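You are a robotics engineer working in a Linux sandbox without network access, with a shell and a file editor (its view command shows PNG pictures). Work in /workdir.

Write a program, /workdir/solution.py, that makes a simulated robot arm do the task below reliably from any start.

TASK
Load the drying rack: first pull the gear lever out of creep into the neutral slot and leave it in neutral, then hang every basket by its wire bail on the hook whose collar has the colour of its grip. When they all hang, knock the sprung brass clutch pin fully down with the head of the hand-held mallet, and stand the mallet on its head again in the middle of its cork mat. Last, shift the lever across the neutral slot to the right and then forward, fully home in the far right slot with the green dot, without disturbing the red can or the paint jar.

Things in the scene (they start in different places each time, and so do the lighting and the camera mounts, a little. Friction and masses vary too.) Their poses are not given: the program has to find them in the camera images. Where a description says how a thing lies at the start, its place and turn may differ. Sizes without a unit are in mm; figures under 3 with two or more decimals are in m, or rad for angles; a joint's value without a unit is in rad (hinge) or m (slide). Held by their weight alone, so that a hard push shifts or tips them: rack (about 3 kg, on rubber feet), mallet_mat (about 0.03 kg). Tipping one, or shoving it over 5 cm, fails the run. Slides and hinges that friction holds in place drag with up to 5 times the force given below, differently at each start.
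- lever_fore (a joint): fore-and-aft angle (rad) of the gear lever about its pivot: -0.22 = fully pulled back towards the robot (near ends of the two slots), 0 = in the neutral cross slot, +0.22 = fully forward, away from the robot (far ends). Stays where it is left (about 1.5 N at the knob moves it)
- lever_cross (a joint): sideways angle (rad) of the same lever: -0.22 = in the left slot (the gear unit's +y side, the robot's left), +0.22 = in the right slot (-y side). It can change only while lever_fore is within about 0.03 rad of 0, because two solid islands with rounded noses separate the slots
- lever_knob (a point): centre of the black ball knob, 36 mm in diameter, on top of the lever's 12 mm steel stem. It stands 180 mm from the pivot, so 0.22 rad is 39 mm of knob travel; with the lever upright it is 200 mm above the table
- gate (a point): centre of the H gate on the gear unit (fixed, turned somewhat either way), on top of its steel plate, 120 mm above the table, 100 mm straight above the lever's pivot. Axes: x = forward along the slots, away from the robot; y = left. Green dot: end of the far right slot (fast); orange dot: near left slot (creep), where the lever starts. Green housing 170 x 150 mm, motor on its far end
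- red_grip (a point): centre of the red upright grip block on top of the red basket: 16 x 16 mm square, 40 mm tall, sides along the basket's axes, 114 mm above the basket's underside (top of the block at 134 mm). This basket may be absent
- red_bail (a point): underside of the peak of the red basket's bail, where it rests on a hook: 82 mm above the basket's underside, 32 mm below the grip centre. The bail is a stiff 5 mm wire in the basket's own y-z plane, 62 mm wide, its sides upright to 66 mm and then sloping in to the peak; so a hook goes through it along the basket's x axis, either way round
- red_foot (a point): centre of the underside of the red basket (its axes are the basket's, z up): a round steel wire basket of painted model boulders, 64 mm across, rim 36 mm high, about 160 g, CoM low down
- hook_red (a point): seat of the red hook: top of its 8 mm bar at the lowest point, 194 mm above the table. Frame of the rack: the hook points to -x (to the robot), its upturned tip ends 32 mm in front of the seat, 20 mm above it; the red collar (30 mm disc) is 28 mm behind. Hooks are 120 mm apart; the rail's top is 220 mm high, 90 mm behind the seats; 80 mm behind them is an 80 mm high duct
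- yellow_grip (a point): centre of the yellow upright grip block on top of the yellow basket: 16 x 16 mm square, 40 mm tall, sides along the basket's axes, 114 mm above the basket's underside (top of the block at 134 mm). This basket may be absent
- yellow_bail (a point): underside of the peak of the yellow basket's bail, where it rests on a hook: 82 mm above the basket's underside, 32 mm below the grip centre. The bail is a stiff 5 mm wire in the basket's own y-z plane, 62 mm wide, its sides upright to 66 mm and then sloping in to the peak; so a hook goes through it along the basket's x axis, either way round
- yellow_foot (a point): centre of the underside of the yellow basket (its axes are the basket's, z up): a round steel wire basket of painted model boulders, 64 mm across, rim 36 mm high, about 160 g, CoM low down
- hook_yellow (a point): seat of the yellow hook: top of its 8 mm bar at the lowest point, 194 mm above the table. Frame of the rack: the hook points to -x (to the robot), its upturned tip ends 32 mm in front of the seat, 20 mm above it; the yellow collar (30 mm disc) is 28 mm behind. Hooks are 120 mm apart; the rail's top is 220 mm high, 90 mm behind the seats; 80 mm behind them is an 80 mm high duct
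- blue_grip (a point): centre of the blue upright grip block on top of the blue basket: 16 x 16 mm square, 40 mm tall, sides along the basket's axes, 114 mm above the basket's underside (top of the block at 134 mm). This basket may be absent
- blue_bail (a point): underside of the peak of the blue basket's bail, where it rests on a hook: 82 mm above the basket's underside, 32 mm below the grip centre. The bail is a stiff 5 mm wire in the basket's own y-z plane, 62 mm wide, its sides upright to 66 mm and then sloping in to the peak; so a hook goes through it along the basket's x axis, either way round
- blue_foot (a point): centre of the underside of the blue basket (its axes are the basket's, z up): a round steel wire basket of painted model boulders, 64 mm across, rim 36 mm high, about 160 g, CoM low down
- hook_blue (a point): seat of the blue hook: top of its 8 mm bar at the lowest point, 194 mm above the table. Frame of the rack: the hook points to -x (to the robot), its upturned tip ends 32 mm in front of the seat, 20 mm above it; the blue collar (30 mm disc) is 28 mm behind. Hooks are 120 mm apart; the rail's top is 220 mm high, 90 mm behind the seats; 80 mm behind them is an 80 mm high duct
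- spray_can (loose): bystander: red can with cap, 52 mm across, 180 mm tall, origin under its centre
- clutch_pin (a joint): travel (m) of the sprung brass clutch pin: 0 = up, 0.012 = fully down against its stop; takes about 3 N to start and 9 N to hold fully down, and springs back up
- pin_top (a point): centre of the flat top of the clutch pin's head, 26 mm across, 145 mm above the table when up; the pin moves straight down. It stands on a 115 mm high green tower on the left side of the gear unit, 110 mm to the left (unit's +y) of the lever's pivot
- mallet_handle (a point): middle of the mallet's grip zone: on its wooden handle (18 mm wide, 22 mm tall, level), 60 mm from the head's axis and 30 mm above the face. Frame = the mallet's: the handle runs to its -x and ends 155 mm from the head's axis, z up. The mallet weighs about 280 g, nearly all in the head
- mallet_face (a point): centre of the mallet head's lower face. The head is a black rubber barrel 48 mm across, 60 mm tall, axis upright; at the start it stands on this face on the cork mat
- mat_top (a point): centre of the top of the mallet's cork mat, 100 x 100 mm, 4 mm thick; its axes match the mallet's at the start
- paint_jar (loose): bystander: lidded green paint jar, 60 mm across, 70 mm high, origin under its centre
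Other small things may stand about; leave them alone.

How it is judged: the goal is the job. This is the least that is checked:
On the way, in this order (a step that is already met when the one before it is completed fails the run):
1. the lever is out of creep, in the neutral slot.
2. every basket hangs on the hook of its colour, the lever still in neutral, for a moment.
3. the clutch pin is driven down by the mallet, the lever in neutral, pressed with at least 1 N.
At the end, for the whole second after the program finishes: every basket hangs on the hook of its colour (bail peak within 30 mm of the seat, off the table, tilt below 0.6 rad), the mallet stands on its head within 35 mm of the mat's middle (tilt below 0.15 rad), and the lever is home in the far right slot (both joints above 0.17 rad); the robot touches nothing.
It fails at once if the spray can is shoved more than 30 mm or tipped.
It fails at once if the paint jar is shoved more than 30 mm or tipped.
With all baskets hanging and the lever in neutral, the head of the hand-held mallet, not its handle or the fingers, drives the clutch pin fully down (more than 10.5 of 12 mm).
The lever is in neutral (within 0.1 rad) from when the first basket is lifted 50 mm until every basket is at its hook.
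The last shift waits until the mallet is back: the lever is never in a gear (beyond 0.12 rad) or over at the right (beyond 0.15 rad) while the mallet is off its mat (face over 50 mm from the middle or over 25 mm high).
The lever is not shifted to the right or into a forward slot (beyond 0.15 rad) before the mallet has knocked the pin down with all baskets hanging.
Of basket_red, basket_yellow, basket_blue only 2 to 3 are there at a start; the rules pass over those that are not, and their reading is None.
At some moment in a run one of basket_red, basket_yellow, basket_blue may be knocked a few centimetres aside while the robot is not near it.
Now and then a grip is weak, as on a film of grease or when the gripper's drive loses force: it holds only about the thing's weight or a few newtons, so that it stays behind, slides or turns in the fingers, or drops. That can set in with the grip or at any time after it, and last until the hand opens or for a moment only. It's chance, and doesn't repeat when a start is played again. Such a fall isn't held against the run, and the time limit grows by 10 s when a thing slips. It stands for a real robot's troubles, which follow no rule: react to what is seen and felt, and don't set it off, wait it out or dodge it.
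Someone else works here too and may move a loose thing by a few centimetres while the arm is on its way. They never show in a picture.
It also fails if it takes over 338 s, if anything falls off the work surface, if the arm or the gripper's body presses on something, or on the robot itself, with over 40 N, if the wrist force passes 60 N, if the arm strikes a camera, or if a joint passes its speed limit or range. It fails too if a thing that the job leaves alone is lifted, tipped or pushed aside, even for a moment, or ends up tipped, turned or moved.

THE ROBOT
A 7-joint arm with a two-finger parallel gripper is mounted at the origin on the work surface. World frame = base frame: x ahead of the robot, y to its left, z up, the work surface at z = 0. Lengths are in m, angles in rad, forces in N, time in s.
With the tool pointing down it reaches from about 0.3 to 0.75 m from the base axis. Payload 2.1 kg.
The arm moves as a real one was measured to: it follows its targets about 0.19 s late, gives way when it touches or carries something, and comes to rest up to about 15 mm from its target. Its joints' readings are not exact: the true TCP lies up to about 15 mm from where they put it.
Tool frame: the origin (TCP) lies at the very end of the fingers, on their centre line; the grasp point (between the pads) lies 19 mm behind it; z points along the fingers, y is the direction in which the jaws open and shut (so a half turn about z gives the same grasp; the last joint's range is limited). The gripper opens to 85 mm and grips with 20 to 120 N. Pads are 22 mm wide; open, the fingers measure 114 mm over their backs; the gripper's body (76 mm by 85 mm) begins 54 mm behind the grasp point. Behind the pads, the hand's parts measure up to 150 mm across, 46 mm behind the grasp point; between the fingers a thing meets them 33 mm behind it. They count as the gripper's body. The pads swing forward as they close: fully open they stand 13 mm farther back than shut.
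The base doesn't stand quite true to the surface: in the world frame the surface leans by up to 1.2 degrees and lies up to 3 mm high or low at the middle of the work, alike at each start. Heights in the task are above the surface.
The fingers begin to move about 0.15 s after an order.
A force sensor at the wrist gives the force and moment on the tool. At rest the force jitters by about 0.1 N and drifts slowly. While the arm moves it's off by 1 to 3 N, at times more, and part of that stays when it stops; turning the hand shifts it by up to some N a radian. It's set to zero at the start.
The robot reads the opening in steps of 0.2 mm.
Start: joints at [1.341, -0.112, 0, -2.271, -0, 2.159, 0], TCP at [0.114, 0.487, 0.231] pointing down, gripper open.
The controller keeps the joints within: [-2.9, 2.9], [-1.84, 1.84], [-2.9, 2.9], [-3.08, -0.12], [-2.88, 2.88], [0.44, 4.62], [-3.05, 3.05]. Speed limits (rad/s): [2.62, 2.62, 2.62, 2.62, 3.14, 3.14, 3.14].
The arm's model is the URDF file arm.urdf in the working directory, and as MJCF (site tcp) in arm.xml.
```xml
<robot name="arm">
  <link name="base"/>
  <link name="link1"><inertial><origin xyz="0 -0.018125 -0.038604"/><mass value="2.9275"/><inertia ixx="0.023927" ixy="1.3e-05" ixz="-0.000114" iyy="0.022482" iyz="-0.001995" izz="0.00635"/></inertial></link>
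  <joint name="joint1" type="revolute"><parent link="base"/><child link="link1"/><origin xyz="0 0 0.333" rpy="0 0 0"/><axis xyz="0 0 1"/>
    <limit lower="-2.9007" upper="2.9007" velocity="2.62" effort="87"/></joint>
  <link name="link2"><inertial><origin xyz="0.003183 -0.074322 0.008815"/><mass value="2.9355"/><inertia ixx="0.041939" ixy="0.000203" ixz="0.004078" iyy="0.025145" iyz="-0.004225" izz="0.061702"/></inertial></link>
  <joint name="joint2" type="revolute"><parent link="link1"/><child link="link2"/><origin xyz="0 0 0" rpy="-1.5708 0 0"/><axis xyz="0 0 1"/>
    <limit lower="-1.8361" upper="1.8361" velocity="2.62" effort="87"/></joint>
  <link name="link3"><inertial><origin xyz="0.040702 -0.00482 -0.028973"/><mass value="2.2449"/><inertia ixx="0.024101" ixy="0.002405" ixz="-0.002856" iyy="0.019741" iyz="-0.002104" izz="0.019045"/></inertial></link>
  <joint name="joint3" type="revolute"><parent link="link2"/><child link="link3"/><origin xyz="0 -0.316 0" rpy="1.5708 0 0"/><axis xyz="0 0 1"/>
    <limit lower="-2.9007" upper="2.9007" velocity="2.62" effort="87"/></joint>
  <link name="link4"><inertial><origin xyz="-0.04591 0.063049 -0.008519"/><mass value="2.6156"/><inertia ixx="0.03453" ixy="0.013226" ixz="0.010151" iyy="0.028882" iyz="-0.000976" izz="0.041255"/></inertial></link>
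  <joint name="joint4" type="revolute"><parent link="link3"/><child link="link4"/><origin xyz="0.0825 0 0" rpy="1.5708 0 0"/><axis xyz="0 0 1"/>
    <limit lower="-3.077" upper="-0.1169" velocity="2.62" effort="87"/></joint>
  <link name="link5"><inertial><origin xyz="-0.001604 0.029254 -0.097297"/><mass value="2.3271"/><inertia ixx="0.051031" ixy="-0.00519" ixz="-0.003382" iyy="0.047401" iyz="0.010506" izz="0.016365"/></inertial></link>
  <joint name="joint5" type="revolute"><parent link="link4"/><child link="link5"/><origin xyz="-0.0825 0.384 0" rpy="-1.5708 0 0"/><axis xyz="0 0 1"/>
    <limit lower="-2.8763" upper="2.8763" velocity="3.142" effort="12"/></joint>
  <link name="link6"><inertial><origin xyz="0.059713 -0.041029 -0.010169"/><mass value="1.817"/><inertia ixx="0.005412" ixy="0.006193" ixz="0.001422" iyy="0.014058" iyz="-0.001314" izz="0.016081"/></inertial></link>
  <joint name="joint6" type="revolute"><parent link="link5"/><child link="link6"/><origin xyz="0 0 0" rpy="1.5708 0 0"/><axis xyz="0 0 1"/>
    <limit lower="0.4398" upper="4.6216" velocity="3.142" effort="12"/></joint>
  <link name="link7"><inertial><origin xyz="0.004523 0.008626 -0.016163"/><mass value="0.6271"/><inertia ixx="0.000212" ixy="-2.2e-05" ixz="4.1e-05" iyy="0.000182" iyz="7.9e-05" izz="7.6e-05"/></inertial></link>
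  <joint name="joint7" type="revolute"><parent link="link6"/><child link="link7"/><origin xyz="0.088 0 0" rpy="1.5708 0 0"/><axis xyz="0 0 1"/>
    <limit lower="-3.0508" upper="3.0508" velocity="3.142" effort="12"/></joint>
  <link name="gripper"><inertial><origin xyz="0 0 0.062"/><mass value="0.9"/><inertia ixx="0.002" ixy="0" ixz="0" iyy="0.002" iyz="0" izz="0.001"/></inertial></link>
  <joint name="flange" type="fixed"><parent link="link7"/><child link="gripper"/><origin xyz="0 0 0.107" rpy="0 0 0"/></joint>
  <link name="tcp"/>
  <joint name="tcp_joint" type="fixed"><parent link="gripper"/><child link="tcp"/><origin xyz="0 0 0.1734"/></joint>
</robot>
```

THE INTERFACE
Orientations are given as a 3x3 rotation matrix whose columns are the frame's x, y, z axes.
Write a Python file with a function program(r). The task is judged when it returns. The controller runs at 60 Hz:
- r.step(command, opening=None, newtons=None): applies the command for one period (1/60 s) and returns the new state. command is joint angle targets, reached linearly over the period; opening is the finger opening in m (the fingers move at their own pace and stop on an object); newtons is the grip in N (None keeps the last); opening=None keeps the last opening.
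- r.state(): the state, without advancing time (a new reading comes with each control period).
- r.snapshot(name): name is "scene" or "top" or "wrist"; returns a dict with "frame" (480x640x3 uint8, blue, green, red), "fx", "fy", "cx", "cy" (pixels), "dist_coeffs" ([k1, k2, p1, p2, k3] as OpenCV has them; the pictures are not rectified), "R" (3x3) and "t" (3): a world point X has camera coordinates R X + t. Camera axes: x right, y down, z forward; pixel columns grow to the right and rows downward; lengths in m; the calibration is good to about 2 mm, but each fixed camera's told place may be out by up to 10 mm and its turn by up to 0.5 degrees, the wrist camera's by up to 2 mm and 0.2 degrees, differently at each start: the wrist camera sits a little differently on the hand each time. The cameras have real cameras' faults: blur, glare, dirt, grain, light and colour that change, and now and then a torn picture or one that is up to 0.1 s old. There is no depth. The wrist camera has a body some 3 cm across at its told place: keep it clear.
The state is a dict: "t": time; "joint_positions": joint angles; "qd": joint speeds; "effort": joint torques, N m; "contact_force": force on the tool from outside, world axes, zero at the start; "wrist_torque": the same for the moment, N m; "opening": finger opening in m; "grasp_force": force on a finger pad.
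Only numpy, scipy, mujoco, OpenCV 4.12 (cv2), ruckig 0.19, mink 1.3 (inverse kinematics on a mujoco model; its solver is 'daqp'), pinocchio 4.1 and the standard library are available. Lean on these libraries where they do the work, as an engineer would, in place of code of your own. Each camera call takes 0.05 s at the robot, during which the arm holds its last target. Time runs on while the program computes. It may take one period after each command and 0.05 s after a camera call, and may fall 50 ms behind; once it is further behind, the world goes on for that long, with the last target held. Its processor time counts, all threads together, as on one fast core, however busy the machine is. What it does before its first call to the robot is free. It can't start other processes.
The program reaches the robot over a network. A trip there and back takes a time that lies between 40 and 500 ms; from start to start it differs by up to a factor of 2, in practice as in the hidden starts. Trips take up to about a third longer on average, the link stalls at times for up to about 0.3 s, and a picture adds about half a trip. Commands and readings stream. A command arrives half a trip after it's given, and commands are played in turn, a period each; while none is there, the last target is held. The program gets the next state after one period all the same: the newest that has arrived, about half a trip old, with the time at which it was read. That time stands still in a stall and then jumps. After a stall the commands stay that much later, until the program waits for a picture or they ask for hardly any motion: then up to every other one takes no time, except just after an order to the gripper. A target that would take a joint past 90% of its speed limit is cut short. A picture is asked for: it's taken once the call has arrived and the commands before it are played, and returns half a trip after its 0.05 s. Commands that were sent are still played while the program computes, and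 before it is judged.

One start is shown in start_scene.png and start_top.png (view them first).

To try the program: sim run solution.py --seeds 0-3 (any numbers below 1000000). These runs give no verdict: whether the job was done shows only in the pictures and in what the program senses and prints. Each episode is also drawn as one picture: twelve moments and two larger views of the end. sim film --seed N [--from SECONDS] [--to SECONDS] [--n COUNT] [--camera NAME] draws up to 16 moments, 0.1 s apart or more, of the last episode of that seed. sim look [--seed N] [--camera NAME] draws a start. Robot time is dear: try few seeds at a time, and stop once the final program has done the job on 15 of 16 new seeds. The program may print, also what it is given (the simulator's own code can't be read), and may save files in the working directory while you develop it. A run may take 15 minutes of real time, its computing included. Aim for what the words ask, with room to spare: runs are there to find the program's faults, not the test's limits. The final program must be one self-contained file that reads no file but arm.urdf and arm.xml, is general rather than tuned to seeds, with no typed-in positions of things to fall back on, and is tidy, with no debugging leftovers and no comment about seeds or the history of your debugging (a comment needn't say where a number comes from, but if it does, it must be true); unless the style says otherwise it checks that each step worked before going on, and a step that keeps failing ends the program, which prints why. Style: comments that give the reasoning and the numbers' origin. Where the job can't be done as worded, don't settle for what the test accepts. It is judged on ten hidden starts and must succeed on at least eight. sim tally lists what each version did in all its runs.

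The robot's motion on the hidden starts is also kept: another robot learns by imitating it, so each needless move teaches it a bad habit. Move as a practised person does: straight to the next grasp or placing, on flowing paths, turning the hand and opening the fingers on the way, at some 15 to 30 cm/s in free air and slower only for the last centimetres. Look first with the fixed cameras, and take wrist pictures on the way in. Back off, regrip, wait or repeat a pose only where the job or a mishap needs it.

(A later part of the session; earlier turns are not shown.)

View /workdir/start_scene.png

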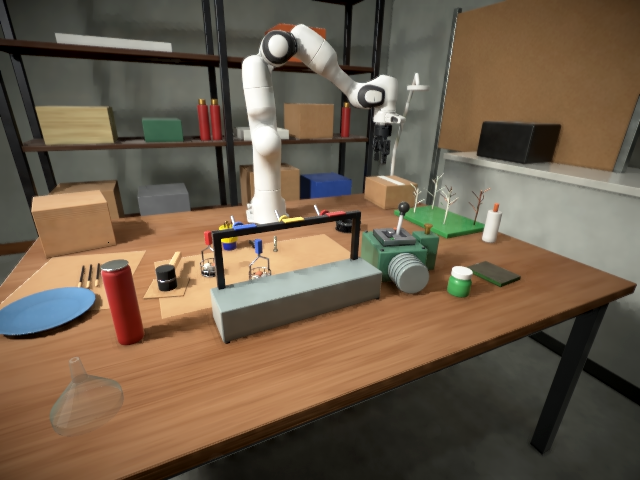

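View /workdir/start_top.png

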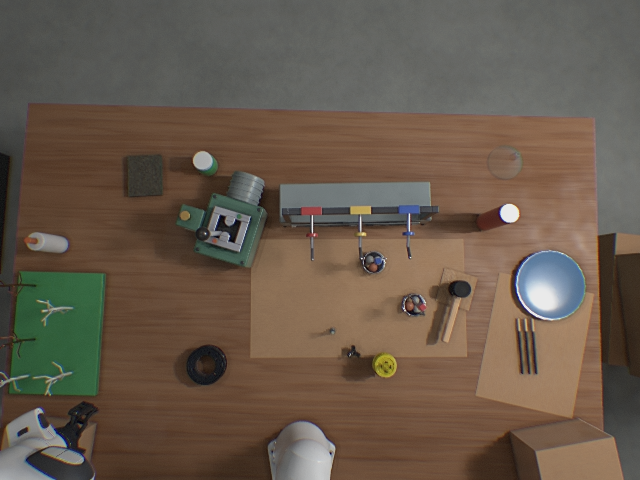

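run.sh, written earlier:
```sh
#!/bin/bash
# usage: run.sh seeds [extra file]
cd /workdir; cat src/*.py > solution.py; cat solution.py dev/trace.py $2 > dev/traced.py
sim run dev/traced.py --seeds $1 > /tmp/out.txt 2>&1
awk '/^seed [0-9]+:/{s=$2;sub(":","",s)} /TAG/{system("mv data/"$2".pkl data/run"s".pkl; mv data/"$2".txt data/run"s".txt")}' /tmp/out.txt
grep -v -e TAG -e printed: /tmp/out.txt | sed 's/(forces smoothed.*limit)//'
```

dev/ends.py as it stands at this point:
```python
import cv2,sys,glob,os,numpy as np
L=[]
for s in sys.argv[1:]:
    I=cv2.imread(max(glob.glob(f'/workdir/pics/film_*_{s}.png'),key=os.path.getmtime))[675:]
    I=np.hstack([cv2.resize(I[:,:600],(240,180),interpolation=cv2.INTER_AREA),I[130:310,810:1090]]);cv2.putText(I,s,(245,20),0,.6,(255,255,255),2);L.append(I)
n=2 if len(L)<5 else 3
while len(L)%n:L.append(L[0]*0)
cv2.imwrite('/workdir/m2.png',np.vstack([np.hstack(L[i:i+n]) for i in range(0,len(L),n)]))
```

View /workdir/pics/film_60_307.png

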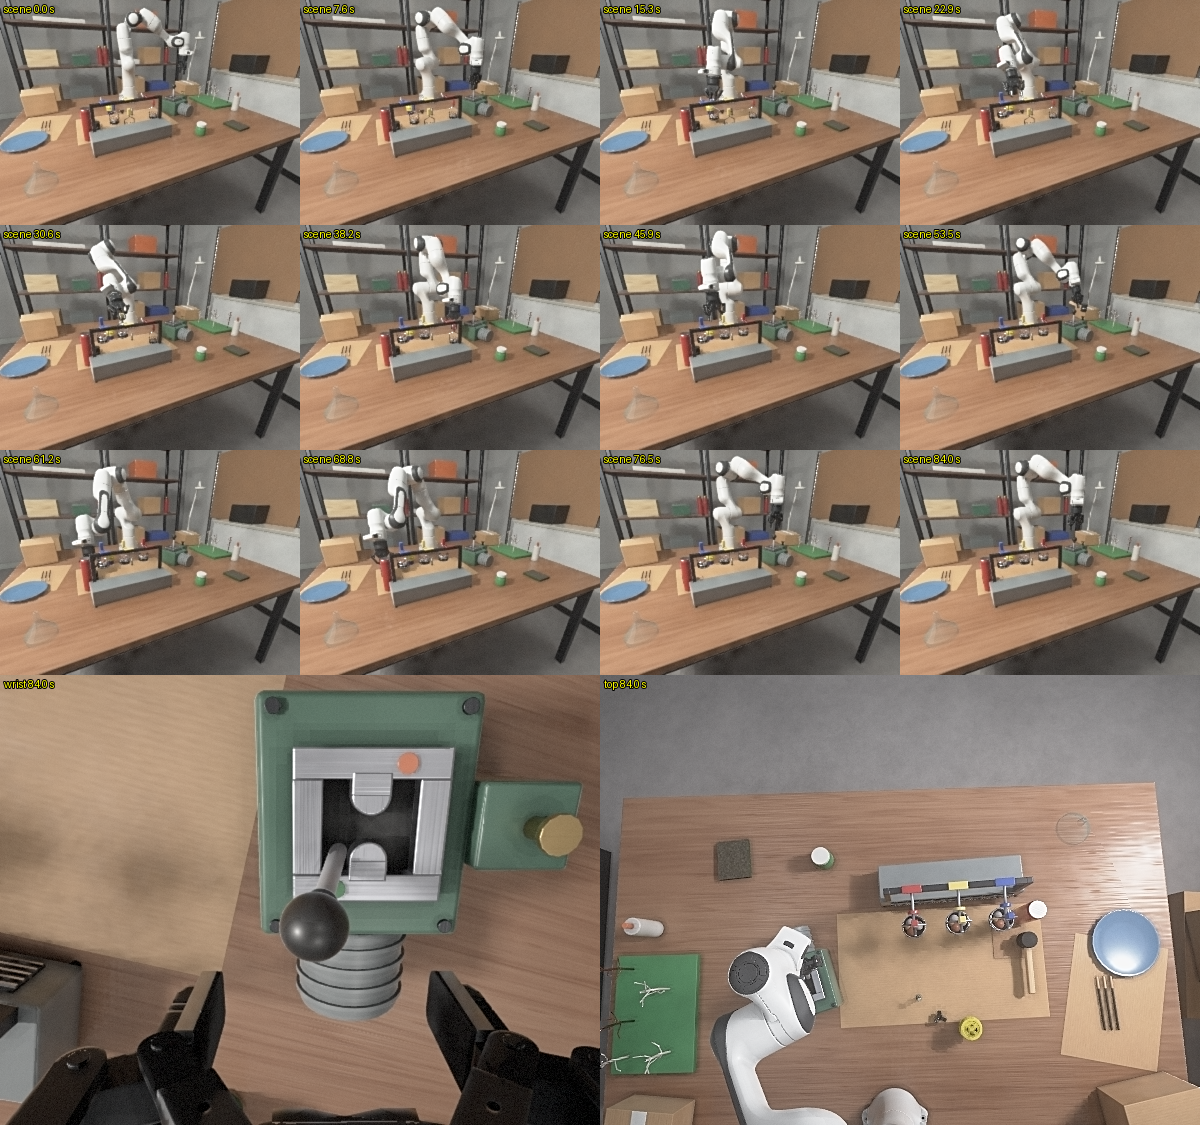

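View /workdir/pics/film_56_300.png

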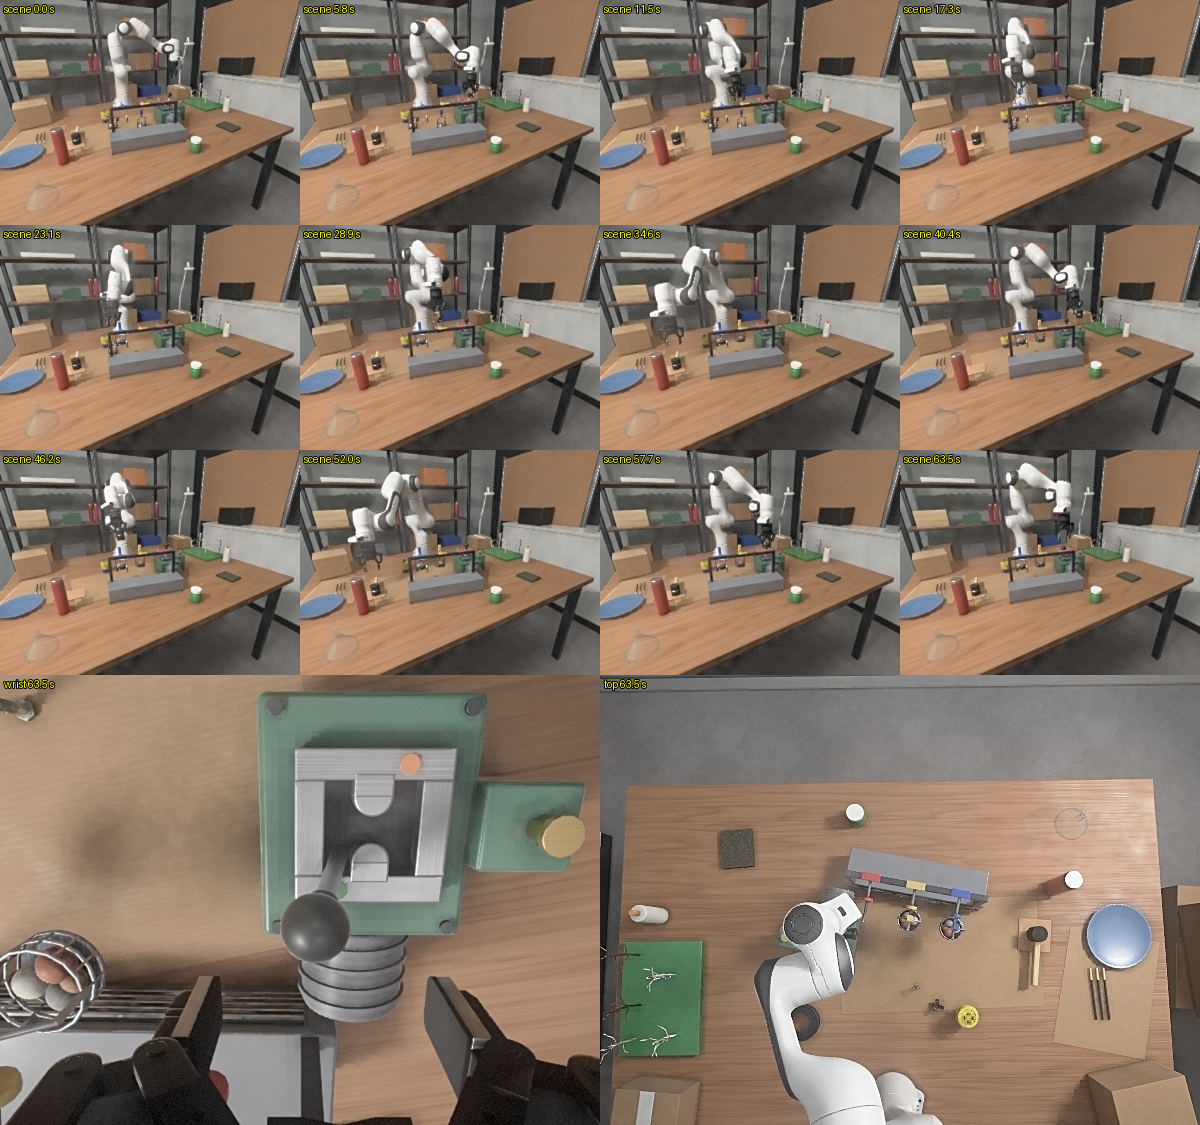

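```bash
cd /workdir && sim film --seed 307 --from 42 --to 70 --n 16 --camera wrist
```

```bash
cd /workdir && export OMP_NUM_THREADS=1 && for s in 308-311 312-315; do sim run solution.py --seeds $s 2>&1 | sed 's/(forces smoothed.*limit)//' | grep -v drawn; done; python dev/ends.py 308 309 310 311 312 313 314 315; sim tally | tail -1
```

```text
picture: /workdir/pics/part_3_307.png
```

```text
seed 308: ran (70.19 s, 4.93 s of it while the program computed)
  peaks : {'wrist_N': 15.8, 'joint_speed': 0.44}; upsets: ['basket_red was moved 21 mm at 11.0 s', 'basket_yellow knocked at 41.0 s']
  printed:
    48.8 s: the mallet has moved in the fingers by 3 mm and 0.20 rad
    Done: the baskets hang, the pin was knocked down, the mallet is on its mat and the lever is home.
seed 309: ran (61.93 s, 3.83 s of it while the program computed)
  peaks : {'wrist_N': 17.47, 'joint_speed': 0.44}; upsets: ['basket_red knocked at 32.2 s']
  printed:
    Done: the baskets hang, the pin was knocked down, the mallet is on its mat and the lever is home.
seed 310: ran (77.25 s, 4.92 s of it while the program computed)
  peaks : {'wrist_N': 15.91, 'joint_speed': 0.46}
  printed:
    Done: the baskets hang, the pin was knocked down, the mallet is on its mat and the lever is home.
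seed 311: ran (94.07 s, 8.1 s of it while the program computed)
  peaks : {'wrist_N': 14.21, 'joint_speed': 0.46}; upsets: ['basket_yellow knocked at 29.3 s']
  printed:
    Done: the baskets hang, the pin was knocked down, the mallet is on its mat and the lever is home.
4 run
seed 312: ran (71.09 s, 4.8 s of it while the program computed)
  peaks : {'wrist_N': 28.45, 'joint_speed': 0.45}; upsets: ['rack was moved 31 mm at 14.5 s', 'basket_yellow knocked at 17.3 s']
  printed:
    16.8 s: the blue basket stayed behind
    Done: the baskets hang, the pin was knocked down, the mallet is on its mat and the lever is home.
seed 313: ran (81.74 s, 4.62 s of it while the program computed)
  peaks : {'wrist_N': 28.32, 'joint_speed': 0.45}; upsets: ['basket_red was moved 16 mm at 11.6 s', 'basket_blue knocked at 44.2 s']
  printed:
    37.6 s: the yellow basket stayed behind
    Done: the baskets hang, the pin was knocked down, the mallet is on its mat and the lever is home.
seed 314: ran (128.11 s, 25.09 s of it while the program computed)
  peaks : {'wrist_N': 6.65, 'joint_speed': 0.44}; upsets: ['basket_red was moved 18 mm at 14.8 s', 'basket_yellow knocked at 30.3 s']
  printed:
    46.4 s: the red basket is not on its hook
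    Stopped: the red basket does not get onto its hook
seed 315: ran (80.42 s, 6.02 s of it while the program computed)
  peaks : {'wrist_N': 15.66, 'joint_speed': 0.44}; upsets: ['basket_yellow knocked at 48.6 s']
  printed:
    25.8 s: the yellow basket stayed behind
    30.8 s: the yellow basket stayed behind
    Done: the baskets hang, the pin was knocked down, the mallet is on its mat and the lever is home.
4 run
version 23, solution.py as it stands: 18 runs, on seeds 211,215,300-315; peak wrist force 34 N, highest fall 5 mm, largest shift of a thing to be left alone 1 mm
```

View /workdir/pics/part_3_307.png

View /workdir/m2.png

```bash
cd /workdir && ls pics | grep _314
```

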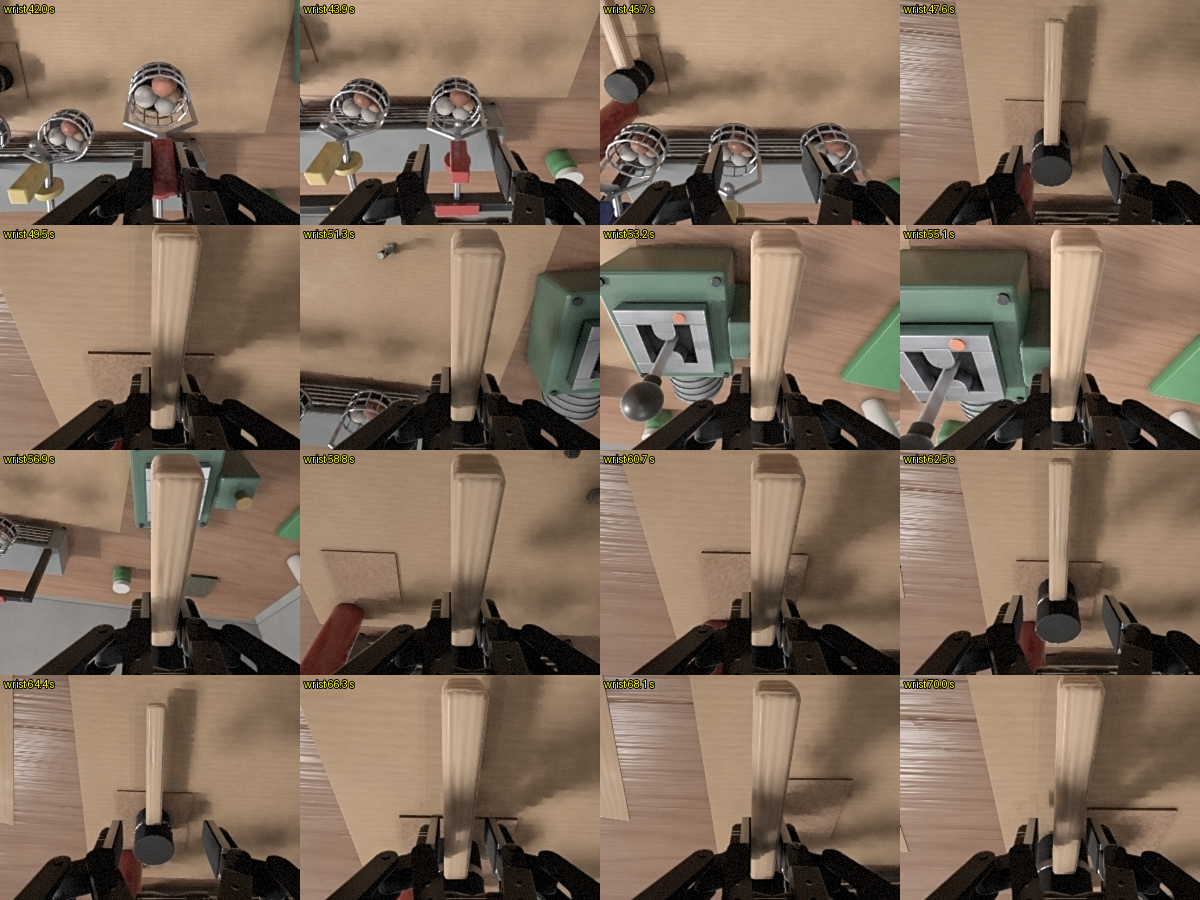

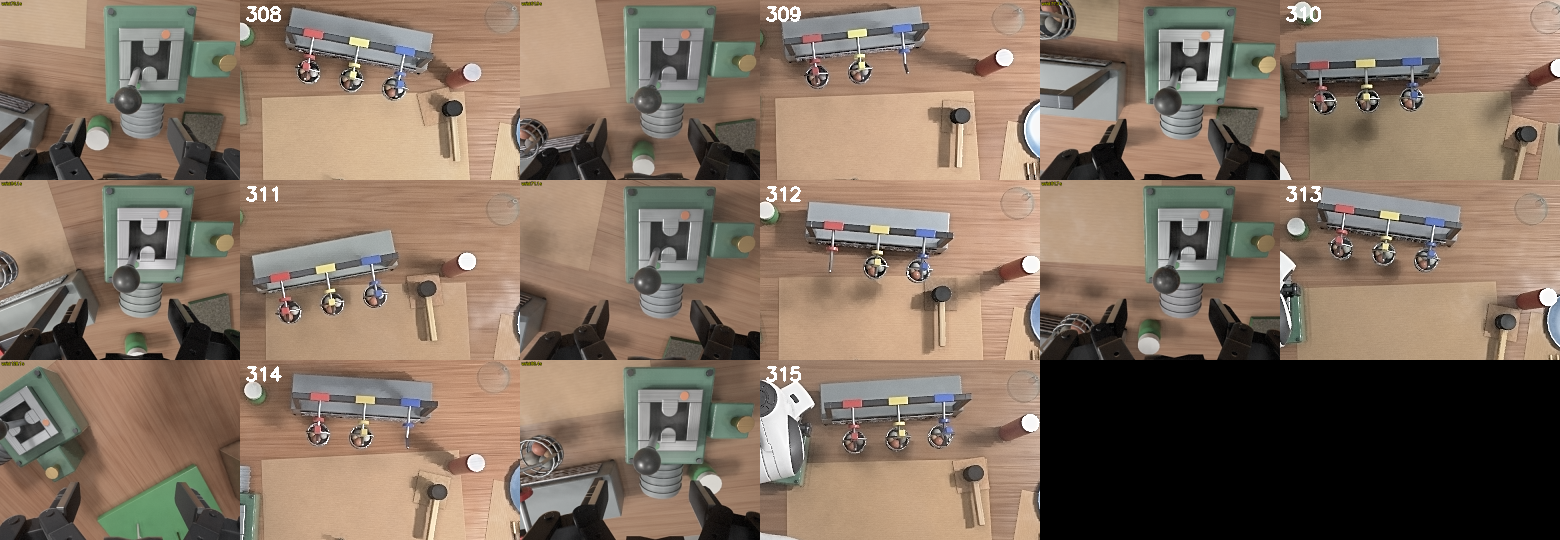

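```text
film_68_314.png
```

```bash
cd /workdir && cat > dev/mats.py <<'EOF'
import cv2,sys,glob,os,numpy as np
L=[]
for s in sys.argv[1:]:
    I=cv2.imread(max(glob.glob(f'/workdir/pics/film_*_{s}.png'),key=os.path.getmtime))[675:]
    C=I[200:320,960:1080]
    C=cv2.resize(C,(360,360),interpolation=cv2.INTER_CUBIC);cv2.putText(C,s,(5,20),0,.6,(255,255,255),2);L.append(C)
while len(L)%4:L.append(L[0]*0)
cv2.imwrite('/workdir/m1.png',np.vstack([np.hstack(L[i:i+4]) for i in range(0,len(L),4)]))
EOF
python dev/mats.py $(seq 300 315); sim film --seed 314 --from 14 --to 52 --n 16 --camera wrist; cat dev/trace.py; cat dev/t6.py; ls data/*.pkl
```

View /workdir/m1.png

```text
picture: /workdir/pics/part_4_314.png


# ---- development tracing, appended to a copy of the solution
import pickle,time,traceback,os
np.set_printoptions(precision=3,suppress=True,linewidth=200)
class Rec:
    def __init__(s,r): s.r=r;s.log=[];s.pics=[];s.job=None;s.txt=[];s.hook=None
    def state(s): return s.r.state()
    def step(s,c,o=None,n=None):
        if s.hook: o,n=s.hook(s,o,n)
        st=s.r.step(c,o,n);s.log.append((np.array(c),st,s.job.arm.q.copy()));return st
    def snapshot(s,n):
        p=s.r.snapshot(n);q=dict(p);q.update(name=n,state=s.r.state(),i=len(s.log),fits=[]);s.pics.append(q);return p
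    def say(s,*a): s.txt.append('%.1f '%s.r.state()['t']+' '.join(map(str,a)))
def sh(T): return '%s r%s'%(np.round(T[:3,3]*1e3,1),np.round(cv2.Rodrigues(T[:3,:3])[0].ravel(),2))
HOOK=None
def program(r):
    cv2.setNumThreads(1);R=Rec(r);J=R.job=Job(R);R.hook=HOOK;R.stack=[];R.count={}
    def nm(b):
        for k,v in [*vars(J).items(),*J.baskets.items()]:
            if v is b: return k
        return ''
    if not hasattr(View,'_r'): View._r=View.refine
    def refine(v,parts,*a):
        f=View._r(v,parts,*a)
        k=[k for k,P in [('gear',GEAR_PARTS),('rack',RACK_PARTS),('lever',LEVER_PARTS),('mallet',MALLET_PARTS),('mat',MAT_PARTS),('can',CAN_PARTS),*BASKET_PARTS.items()] if P is parts]
        if k:R.pics[-1]['fits'].append((k[0],f.in_camera,f.score))
        return f
    View.refine=refine
    def wrap(n):
        f=getattr(J,n)
        def g(*a,**k):
            n0=len(R.pics[-1]['fits']) if R.pics else 0;b=[x for x in a if isinstance(x,Body)];v=[x for x in a if isinstance(x,View)]
            T0=inverse(v[0].camera.T)@b[0].T if b and v else None
            R.stack.append(n);R.count[n]=R.count.get(n,0)+1;out=f(*a,**k);R.stack.pop();e=''
            if v:
                fs=R.pics[-1]['fits'][n0:];who=nm(b[0]) if b else a[1] if len(a)>1 and isinstance(a[1],str) else 'mallet'
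                e='pic%d %.2f'%(len(R.pics)-1,max([x[2] for x in fs if x[0]==who]+[0]))
                if n=='find_hanging' and fs:
                    x=max([x for x in fs if x[0]==who],key=lambda x:x[2]);e+=' bail '+sh(inverse(J.on_hook(who,0,0,0)@pose(BAIL))@v[0].camera.T@x[1]@pose(BAIL))
            if T0 is not None:
                P=pose(a[2] if n=='find_held' else (0,0,.19) if b[0] is J.rack else (0,0,0));e+=' d'+sh(inverse(T0@P)@inverse(v[0].camera.T)@b[0].T@P)
            if n=='stroke': e='drag %s at %s'%(J.lever_drag,J.lever_angles(apply(J.arm.tool,a[2])))
            if n=='bare_hooks': e=' '.join('%s %.2f'%(c,max([x[2] for x in R.pics[-1]['fits'] if x[0]==c]+[0])) for c in J.hung)
            if n=='find_fallen': e+=' at '+sh(a[1].T)+' tilt %.2f'%tilt_of(a[1].T)
            if n=='take': e='open %.1f'%(J.arm.state['opening']*1e3)
            if n=='knock' and J.mallet.parent: J.arm.tool;e='face '+sh(inverse(J.gear.T@pose(PIN_TOP))@J.mallet.T)+' F%s'%J.arm.state['contact_force']
            if n=='stand_mallet': e=sh(inverse(J.mat.T)@J.mallet.T)
            R.say(n,*[nm(x) if isinstance(x,Body) else x for x in a if isinstance(x,(Body,str))],'->',out,e);return out
        setattr(J,n,g)
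    for n in 'survey track relocate refind find_held find_hanging find_fallen read_lever stroke take carry travel pick_basket hang_basket pick_mallet knock stand_mallet bare_hooks set_aside stand_up search_for give_up_hold shift'.split():
        if hasattr(J,n):wrap(n)
    try: J.run();R.say('DONE')
    except Failure as e: R.say('Stopped:',e)
    except Exception: R.say(traceback.format_exc()[-400:])
    finally:
        R.say('cal',J.belief.calibration*1e3,sh(J.belief.bodies[0].local),cv2.Rodrigues(J.belief.base.T[:3,:3])[0].ravel())
        tag='%d'%int(abs(R.pics[0]['t'][0])*1e7);open('/workdir/data/%s.txt'%tag,'w').write('\n'.join(R.txt)+'\n')
        pickle.dump((R.log,R.pics),open('/workdir/data/%s.pkl'%tag,'wb'));print('TAG',tag);print(R.txt[-2])
# re-finding the rack and the mat in recorded pictures, from wrong expectations
exec(open('/workdir/dev/common.py').read())
cv2.setNumThreads(1);rg=np.random.default_rng(0);import collections;C=collections.defaultdict(collections.Counter);TT=[]
for sd in(0,4,9,11,21,40,72,77,100,101,2):
    log,pics=pickle.load(open('data/run%d.pkl'%sd,'rb'));txt=open('data/run%d.txt'%sd).read().split('\n')
    def best(p,n):
        f=max([f for f in p['fits'] if f[0]==n],key=lambda f:f[2],default=None);return f
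    kind={int(l.split('pic')[1].split()[0]):(l.split()[1],l.split()[2]) for l in txt if 'pic' in l and l.split()[1] in('find_held','find_hanging','refind')}
    for i,p in enumerate(pics):
        k,who=kind.get(i,(None,None))
        if k is None:continue
        name='mat' if who=='mallet' else 'rack'
        if name=='mat' and k=='find_held':
            f=best(pics[i+1],'mat')
            if not f or f[2]<.55:continue
            T=told(pics[i+1])@f[1]
        else:
            f=best(p,name)
            if not f or f[2]<(.55 if name=='mat' else .45):continue
            T=told(p)@f[1]
        for moved in(0,1,1):
            class F:
                state=staticmethod(lambda:p['state']);snapshot=staticmethod(lambda n:p);step=staticmethod(lambda *a:p['state'])
            J=Job(F);J.belief.P*=0;v=J.look('wrist');J.belief.P*=0;a=rg.uniform(0,6.3);d=rg.uniform(.015,.035) if moved else .002
            b=J.belief.add(None,T@upright((d*np.cos(a),d*np.sin(a),rg.normal()*.001),rg.normal()*(.02 if moved else .003)),[.002,.002,.002,.003,.003,.005],MAT_PARTS if name=='mat' else RACK_PARTS);setattr(J,name,b)
            if name=='mat':v.hide(told(p)@best(p,who)[1],[x.corners for x in MALLET_PARTS])
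            elif k=='find_held':v.hide(told(p)@best(p,who)[1],[np.vstack([x.corners for x in BASKET_PARTS[who]])])
            t=time.process_time();ok=J.relocate(v,b);TT.append(time.process_time()-t);P=(0,HOOK_Y[who]*MM*(k!='refind'),.194) if name=='rack' else(0,0,0);e=np.linalg.norm(apply(b.T,P)-apply(T,P))
            r='unseen' if not ok else 'ok' if e<.006 else 'off';C[name,k,moved][r]+=1
            if r=='off' and e>.008:print('%d:%d %s %s m%d %dmm'%(sd,i,name,k,moved,e*1e3),end='; ')
print()
for k in sorted(C):print(k,dict(C[k]))
print(np.mean(TT))
data/fits0.pkl
data/fits1.pkl
data/lay.pkl
data/run0.pkl
data/run1.pkl
data/run100.pkl
data/run101.pkl
data/run11.pkl
data/run12.pkl
data/run2.pkl
data/run20.pkl
data/run21.pkl
data/run211.pkl
data/run215.pkl
data/run4.pkl
data/run40.pkl
data/run72.pkl
data/run77.pkl
data/run9.pkl
data/still_245525.pkl
data/still_465369.pkl
data/still_506688.pkl
data/still_651865.pkl
data/survey.pkl
```

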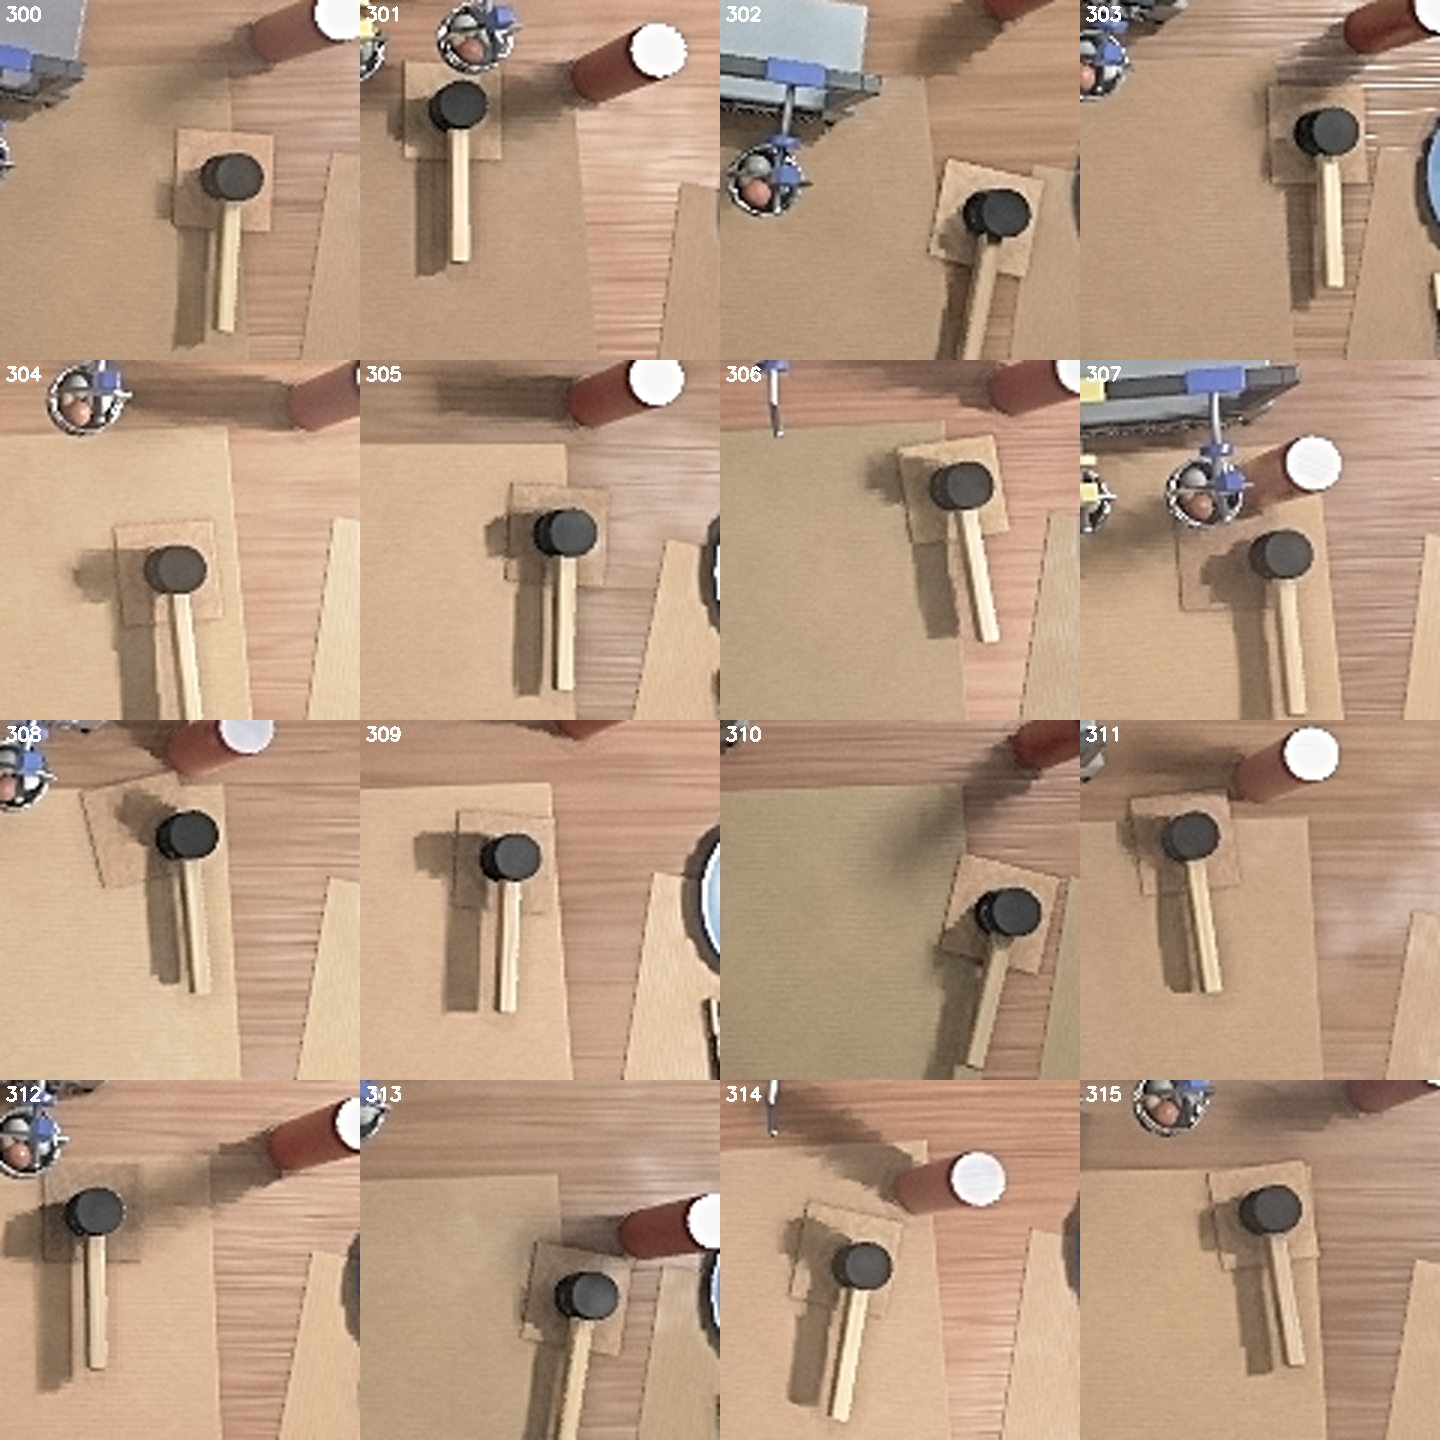

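View /workdir/pics/part_4_314.png

```bash
cd /workdir && export OMP_NUM_THREADS=1 && bash dev/run.sh 307,308,314; cat data/run314.txt | cut -c1-160 | head -90; grep -E "mat|mallet" data/run307.txt data/run308.txt | cut -c1-170
```

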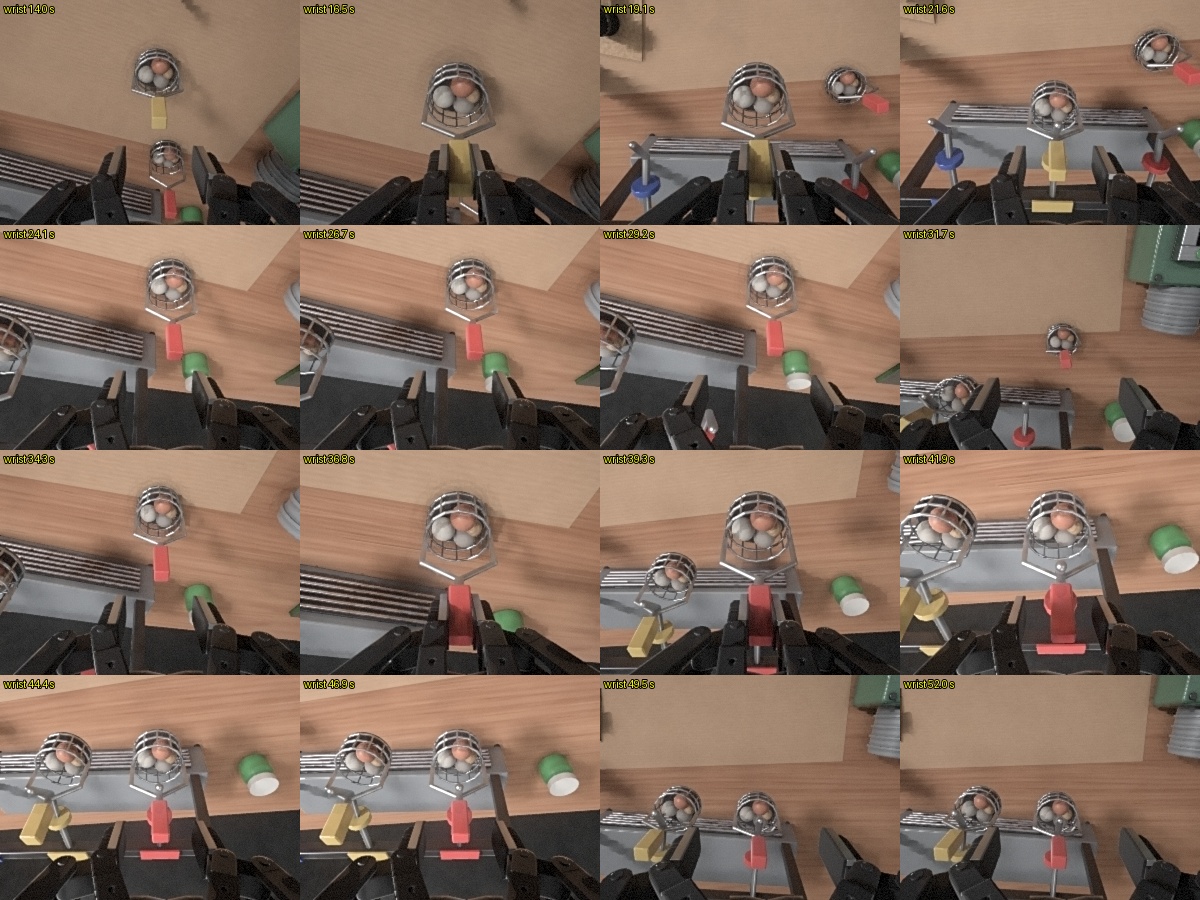

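```text
seed 307: ran (75.49 s, 5.26 s of it while the program computed)
  peaks : {'wrist_N': 56.54, 'joint_speed': 0.46}
    73.9 DONE
seed 308: ran (69.99 s, 4.82 s of it while the program computed)
  peaks : {'wrist_N': 13.52, 'joint_speed': 0.44}; upsets: ['basket_red was moved 21 mm at 11.0 s', 'basket_yellow knocked at 41.0 s']
    68.5 DONE
seed 314: ran (128.72 s, 25.08 s of it while the program computed)
  peaks : {'wrist_N': 6.68, 'joint_speed': 0.44}; upsets: ['basket_red was moved 18 mm at 15.5 s', 'basket_yellow knocked at 31.3 s']
    48.0 s: the red basket is not on its hook
    127.1 Stopped: the red basket does not get onto its hook
seed 307 drawn, picture: /workdir/pics/film_71_307.png
seed 308 drawn, picture: /workdir/pics/film_71_308.png
seed 314 drawn, picture: /workdir/pics/film_71_314.png
3 run
1.8 survey -> None 
3.4 travel -> None 
4.2 track gear -> True pic2 0.76 d[16.1  2.4  2. ] r[ 0.   -0.03  0.02]
4.3 track lever -> True pic2 0.91 d[ 0.  0. -0.] r[0.01 0.04 0.  ]
4.3 read_lever -> [-0.179 -0.207] 
7.2 stroke -> True drag [4. 4.] at [-0.011 -0.207]
8.3 stroke -> True drag [4. 4.] at [-0.018 -0.011]
10.4 track gear -> True pic3 0.75 d[ 0.3 -0.3  0.1] r[ 0. -0.  0.]
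10.4 track lever -> True pic3 0.88 d[-0. -0.  0.] r[ 0.01 -0.02  0.  ]
10.4 read_lever -> [-0.012  0.011] 
10.4 shift -> None 
12.1 travel -> None 
12.9 refind yellow -> False pic4 0.46 d[-0.  0. -0.] r[0. 0. 0.]
13.7 refind yellow -> False pic5 0.49 d[-0.  0.  0.] r[0. 0. 0.]
14.5 refind yellow -> True pic6 0.54 d[ 0.3 -0.3  0.7] r[-0.   0.   0.1]
16.4 take yellow -> True open 14.8
16.4 pick_basket yellow -> True 
17.8 carry yellow -> True 
18.9 find_held yellow -> True pic7 0.45 d[ 1.1 -2.3 -0.1] r[ 0.   -0.03  0.03]
19.0 relocate rack -> True pic7 0.52 d[-1.6 -0.8  2.3] r[-0.  0. -0.]
22.5 relocate rack -> True pic8 0.48 d[0.4 0.2 0.9] r[-0.  0. -0.]
22.6 find_hanging yellow -> False pic8 0.34 bail [ 0.7 -0.2  0.1] r[ 0.   -0.03 -0.01]
23.4 relocate rack -> True pic9 0.56 d[ 0.4 -0.   0.1] r[0. 0. 0.]
23.5 find_hanging yellow -> True pic9 0.61 bail [ 1.3 -0.6  0.2] r[ 0.   -0.02  0.02]
23.5 hang_basket yellow -> True 
25.1 travel -> None 
26.0 relocate rack -> False pic10 0.45 d[ 0.  0. -0.] r[0. 0. 0.]
26.6 relocate rack -> True pic11 0.82 d[ 0.3 -0.1 -1.3] r[ 0.  0. -0.]
26.7 relocate rack -> False pic11 0.45 d[-0.  0.  0.] r[0. 0. 0.]
26.9 refind red -> False pic11 0.24 d[0. 0. 0.] r[0. 0. 0.]
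27.7 relocate rack -> False pic12 0.45 d[ 0.  0. -0.] r[0. 0. 0.]
28.4 relocate rack -> True pic13 0.83 d[ 0.2 -0.1 -0.7] r[ 0.  0. -0.]
28.4 relocate rack -> False pic13 0.45 d[-0.  0.  0.] r[0. 0. 0.]
28.6 refind red -> False pic13 0.25 d[-0.  0. -0.] r[0. 0. 0.]
29.4 relocate rack -> False pic14 0.44 d[ 0. -0. -0.] r[0. 0. 0.]
30.1 relocate rack -> True pic15 0.83 d[ 0.2 -0.1 -0.6] r[-0.  0. -0.]
30.2 relocate rack -> False pic15 0.44 d[ 0. -0.  0.] r[0. 0. 0.]
30.3 refind red -> False pic15 0.26 d[0. 0. 0.] r[0. 0. 0.]
31.9 travel -> None 
32.8 relocate rack -> True pic16 0.55 d[0.3 0.1 1.9] r[-0. -0. -0.]
33.6 find_fallen red -> True pic16 0.76 d[ 5.3 16.7  1.3] r[-0.   -0.   -0.08] at [591.6  38.9  -0.1] r[-0.   -0.    0.21] tilt 0.00
33.6 search_for red -> None 
33.6 pick_basket red -> False 
35.0 travel -> None 
35.8 relocate rack -> False pic17 0.68 d[ 0.  0. -0.] r[0. 0. 0.]
36.4 relocate rack -> True pic18 0.84 d[ 0.2 -0.  -0.5] r[-0.  0. -0.]
36.5 relocate rack -> False pic18 0.68 d[-0.  0. -0.] r[0. 0. 0.]
36.5 refind red -> True pic18 0.60 d[ 1.4  1.5 -0.4] r[0. 0. 0.]
38.5 take red -> True open 14.8
38.5 pick_basket red -> True 
39.9 carry red -> True 
40.8 find_held red -> True pic19 0.65 d[ 2.6 -1.6 -0.3] r[-0.    0.01  0.04]
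40.9 relocate rack -> True pic19 0.51 d[ 0.  -0.1  0.1] r[-0.  0. -0.]
44.3 relocate rack -> False pic20 0.40 d[-0.  0. -0.] r[0. 0. 0.]
44.9 relocate rack -> True pic21 0.82 d[ 0.   0.  -0.1] r[-0.  0.  0.]
45.0 relocate rack -> False pic21 0.41 d[0. 0. 0.] r[0. 0. 0.]
45.0 find_hanging red -> False pic21 0.23 bail [ 0.  -0.4  0.2] r[ 0.   -0.03  0.04]
45.8 relocate rack -> False pic22 0.37 d[0. 0. 0.] r[0. 0. 0.]
46.5 relocate rack -> True pic23 0.82 d[ 0.   0.  -0.1] r[-0.  0.  0.]
46.6 relocate rack -> False pic23 0.37 d[-0.  0.  0.] r[0. 0. 0.]
46.6 find_hanging red -> False pic23 0.19 bail [ 0.5 -0.3  0.3] r[-0.   -0.02  0.06]
47.5 relocate rack -> False pic24 0.40 d[0. 0. 0.] r[0. 0. 0.]
48.0 relocate rack -> True pic25 0.82 d[ 0.   0.  -0.1] r[-0.  0.  0.]
48.2 relocate rack -> False pic25 0.40 d[-0. -0.  0.] r[0. 0. 0.]
48.2 find_hanging red -> False pic25 0.25 bail [ 0.2 -0.4  0.3] r[ 0.   -0.03  0.04]
49.4 travel -> None 
50.2 relocate rack -> True pic26 0.55 d[ 0.1 -0.1 -0. ] r[0. 0. 0.]
50.9 find_fallen red -> False pic26 0.36 d[-0.  -0.1 -0.1] r[-0.  0. -0.] at [634.7 -19.3   0. ] r[ 0.    0.   -0.08] tilt 0.00
51.6 relocate rack -> True pic27 0.56 d[ 0.1 -0.1 -0. ] r[0. 0. 0.]
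52.4 find_fallen red -> False pic27 0.42 d[ 0.  -0.1 -0.1] r[-0.  0.  0.] at [634.7 -19.3   0. ] r[ 0.    0.   -0.08] tilt 0.00
53.2 relocate rack -> True pic28 0.56 d[ 0.1 -0.   0. ] r[0. 0. 0.]
53.8 find_fallen red -> False pic28 0.43 d[-0.  -0.1  0. ] r[-0.  0.  0.] at [634.7 -19.3   0. ] r[ 0.    0.   -0.08] tilt 0.00
56.3 travel -> None 
56.9 relocate rack -> True pic29 0.82 d[ 0.1 -0.  -0.2] r[-0.  0.  0.]
57.2 find_fallen red -> True pic29 0.84 d[20.2  4.8 -0.2] r[-0.   0.  -1.6] at [655.3 -16.2   0. ] r[-0.    0.   -1.69] tilt 0.00
57.2 search_for red -> None 
57.2 hang_basket red -> False 
60.7 travel -> None 
61.6 relocate rack -> True pic30 0.48 d[-0.8 -0.7  0.8] r[-0.  0. -0.]
61.8 refind red -> False pic30 0.30 d[-0. -0. -0.] r[0. 0. 0.]
62.6 relocate rack -> True pic31 0.50 d[ 0.1 -0.3 -0.1] r[-0.  0. -0.]
62.8 refind red -> False pic31 0.29 d[-0.  0.  0.] r[0. 0. 0.]
63.6 relocate rack -> True pic32 0.50 d[ 0.1 -0.3 -0. ] r[-0.  0. -0.]
63.7 refind red -> False pic32 0.29 d[-0.  0. -0.] r[0. 0. 0.]
66.6 travel -> None 
67.5 relocate rack -> True pic33 0.57 d[ 0.1 -0.1 -0.1] r[-0.  0. -0.]
68.2 find_fallen red -> False pic33 0.43 d[ 0.2  0.1 -0.1] r[-0. -0. -0.] at [656.  -15.8   0. ] r[-0.    0.   -1.69] tilt 0.00
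68.9 relocate rack -> True pic34 0.57 d[ 0.1 -0.1 -0.1] r[-0.  0. -0.]
69.7 find_fallen red -> False pic34 0.45 d[ 0.1  0.1 -0.1] r[-0. -0.  0.] at [656.  -15.7   0. ] r[-0.    0.   -1.69] tilt 0.00
70.6 relocate rack -> True pic35 0.56 d[ 0.1 -0.1 -0.1] r[-0.  0. -0.]
data/run307.txt:47.1 refind mallet -> True pic16 0.79 d[-3.2 -2.2 -0.6] r[-0.    0.   -0.01]
data/run307.txt:47.1 relocate mat -> False pic16 0.49 d[ 0.  0. -0.] r[0. 0. 0.]
data/run307.txt:49.0 take mallet -> True open 17.6
data/run307.txt:49.0 pick_mallet -> True 
data/run307.txt:52.5 carry mallet -> True 
data/run307.txt:53.9 find_held mallet -> True pic18 0.88 d[-0.   0.1 -0. ] r[0. 0. 0.]
data/run307.txt:59.2 carry mallet -> True 
data/run307.txt:59.9 find_held mallet -> True pic19 0.83 d[ 0. -0. -0.] r[0. 0. 0.]
data/run307.txt:59.9 relocate mat -> True pic19 0.54 d[-12.9  -6.1  -0. ] r[ 0.   -0.   -0.03]
data/run307.txt:63.3 refind mallet -> True pic20 0.84 d[ 4.6  5.7 -1.6] r[-0. -0.  0.]
data/run307.txt:63.3 relocate mat -> True pic20 0.53 d[ 1.3 -0.9 -0.2] r[-0.   -0.   -0.01]
data/run307.txt:63.3 stand_mallet -> True [ 3.3  6.6 -1.5] r[-0.   -0.    0.01]
data/run308.txt:41.8 refind mallet -> True pic14 0.88 d[-2.4 -1.  -1.2] r[ 0.    0.   -0.01]
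data/run308.txt:41.8 relocate mat -> True pic14 0.60 d[-4.   2.  -0.1] r[-0.   -0.    0.03]
data/run308.txt:43.6 take mallet -> True open 17.6
data/run308.txt:43.6 pick_mallet -> True 
data/run308.txt:47.3 carry mallet -> True 
data/run308.txt:48.6 find_held mallet -> True pic16 0.76 d[-0.   2.1  0. ] r[0. 0. 0.]
data/run308.txt:54.4 carry mallet -> True 
data/run308.txt:55.0 find_held mallet -> True pic17 0.87 d[ 0. -0. -0.] r[0. 0. 0.]
data/run308.txt:55.0 relocate mat -> False pic17 0.44 d[0. 0. 0.] r[0. 0. 0.]
data/run308.txt:58.0 refind mallet -> True pic18 0.86 d[ 2.6 -1.3 -0.7] r[ 0. -0. -0.]
data/run308.txt:58.0 relocate mat -> True pic18 0.57 d[0.4 0.8 0.1] r[-0.  0. -0.]
data/run308.txt:58.0 stand_mallet -> True [ 1.9 -2.1 -0.2] r[-0. -0.  0.]
```

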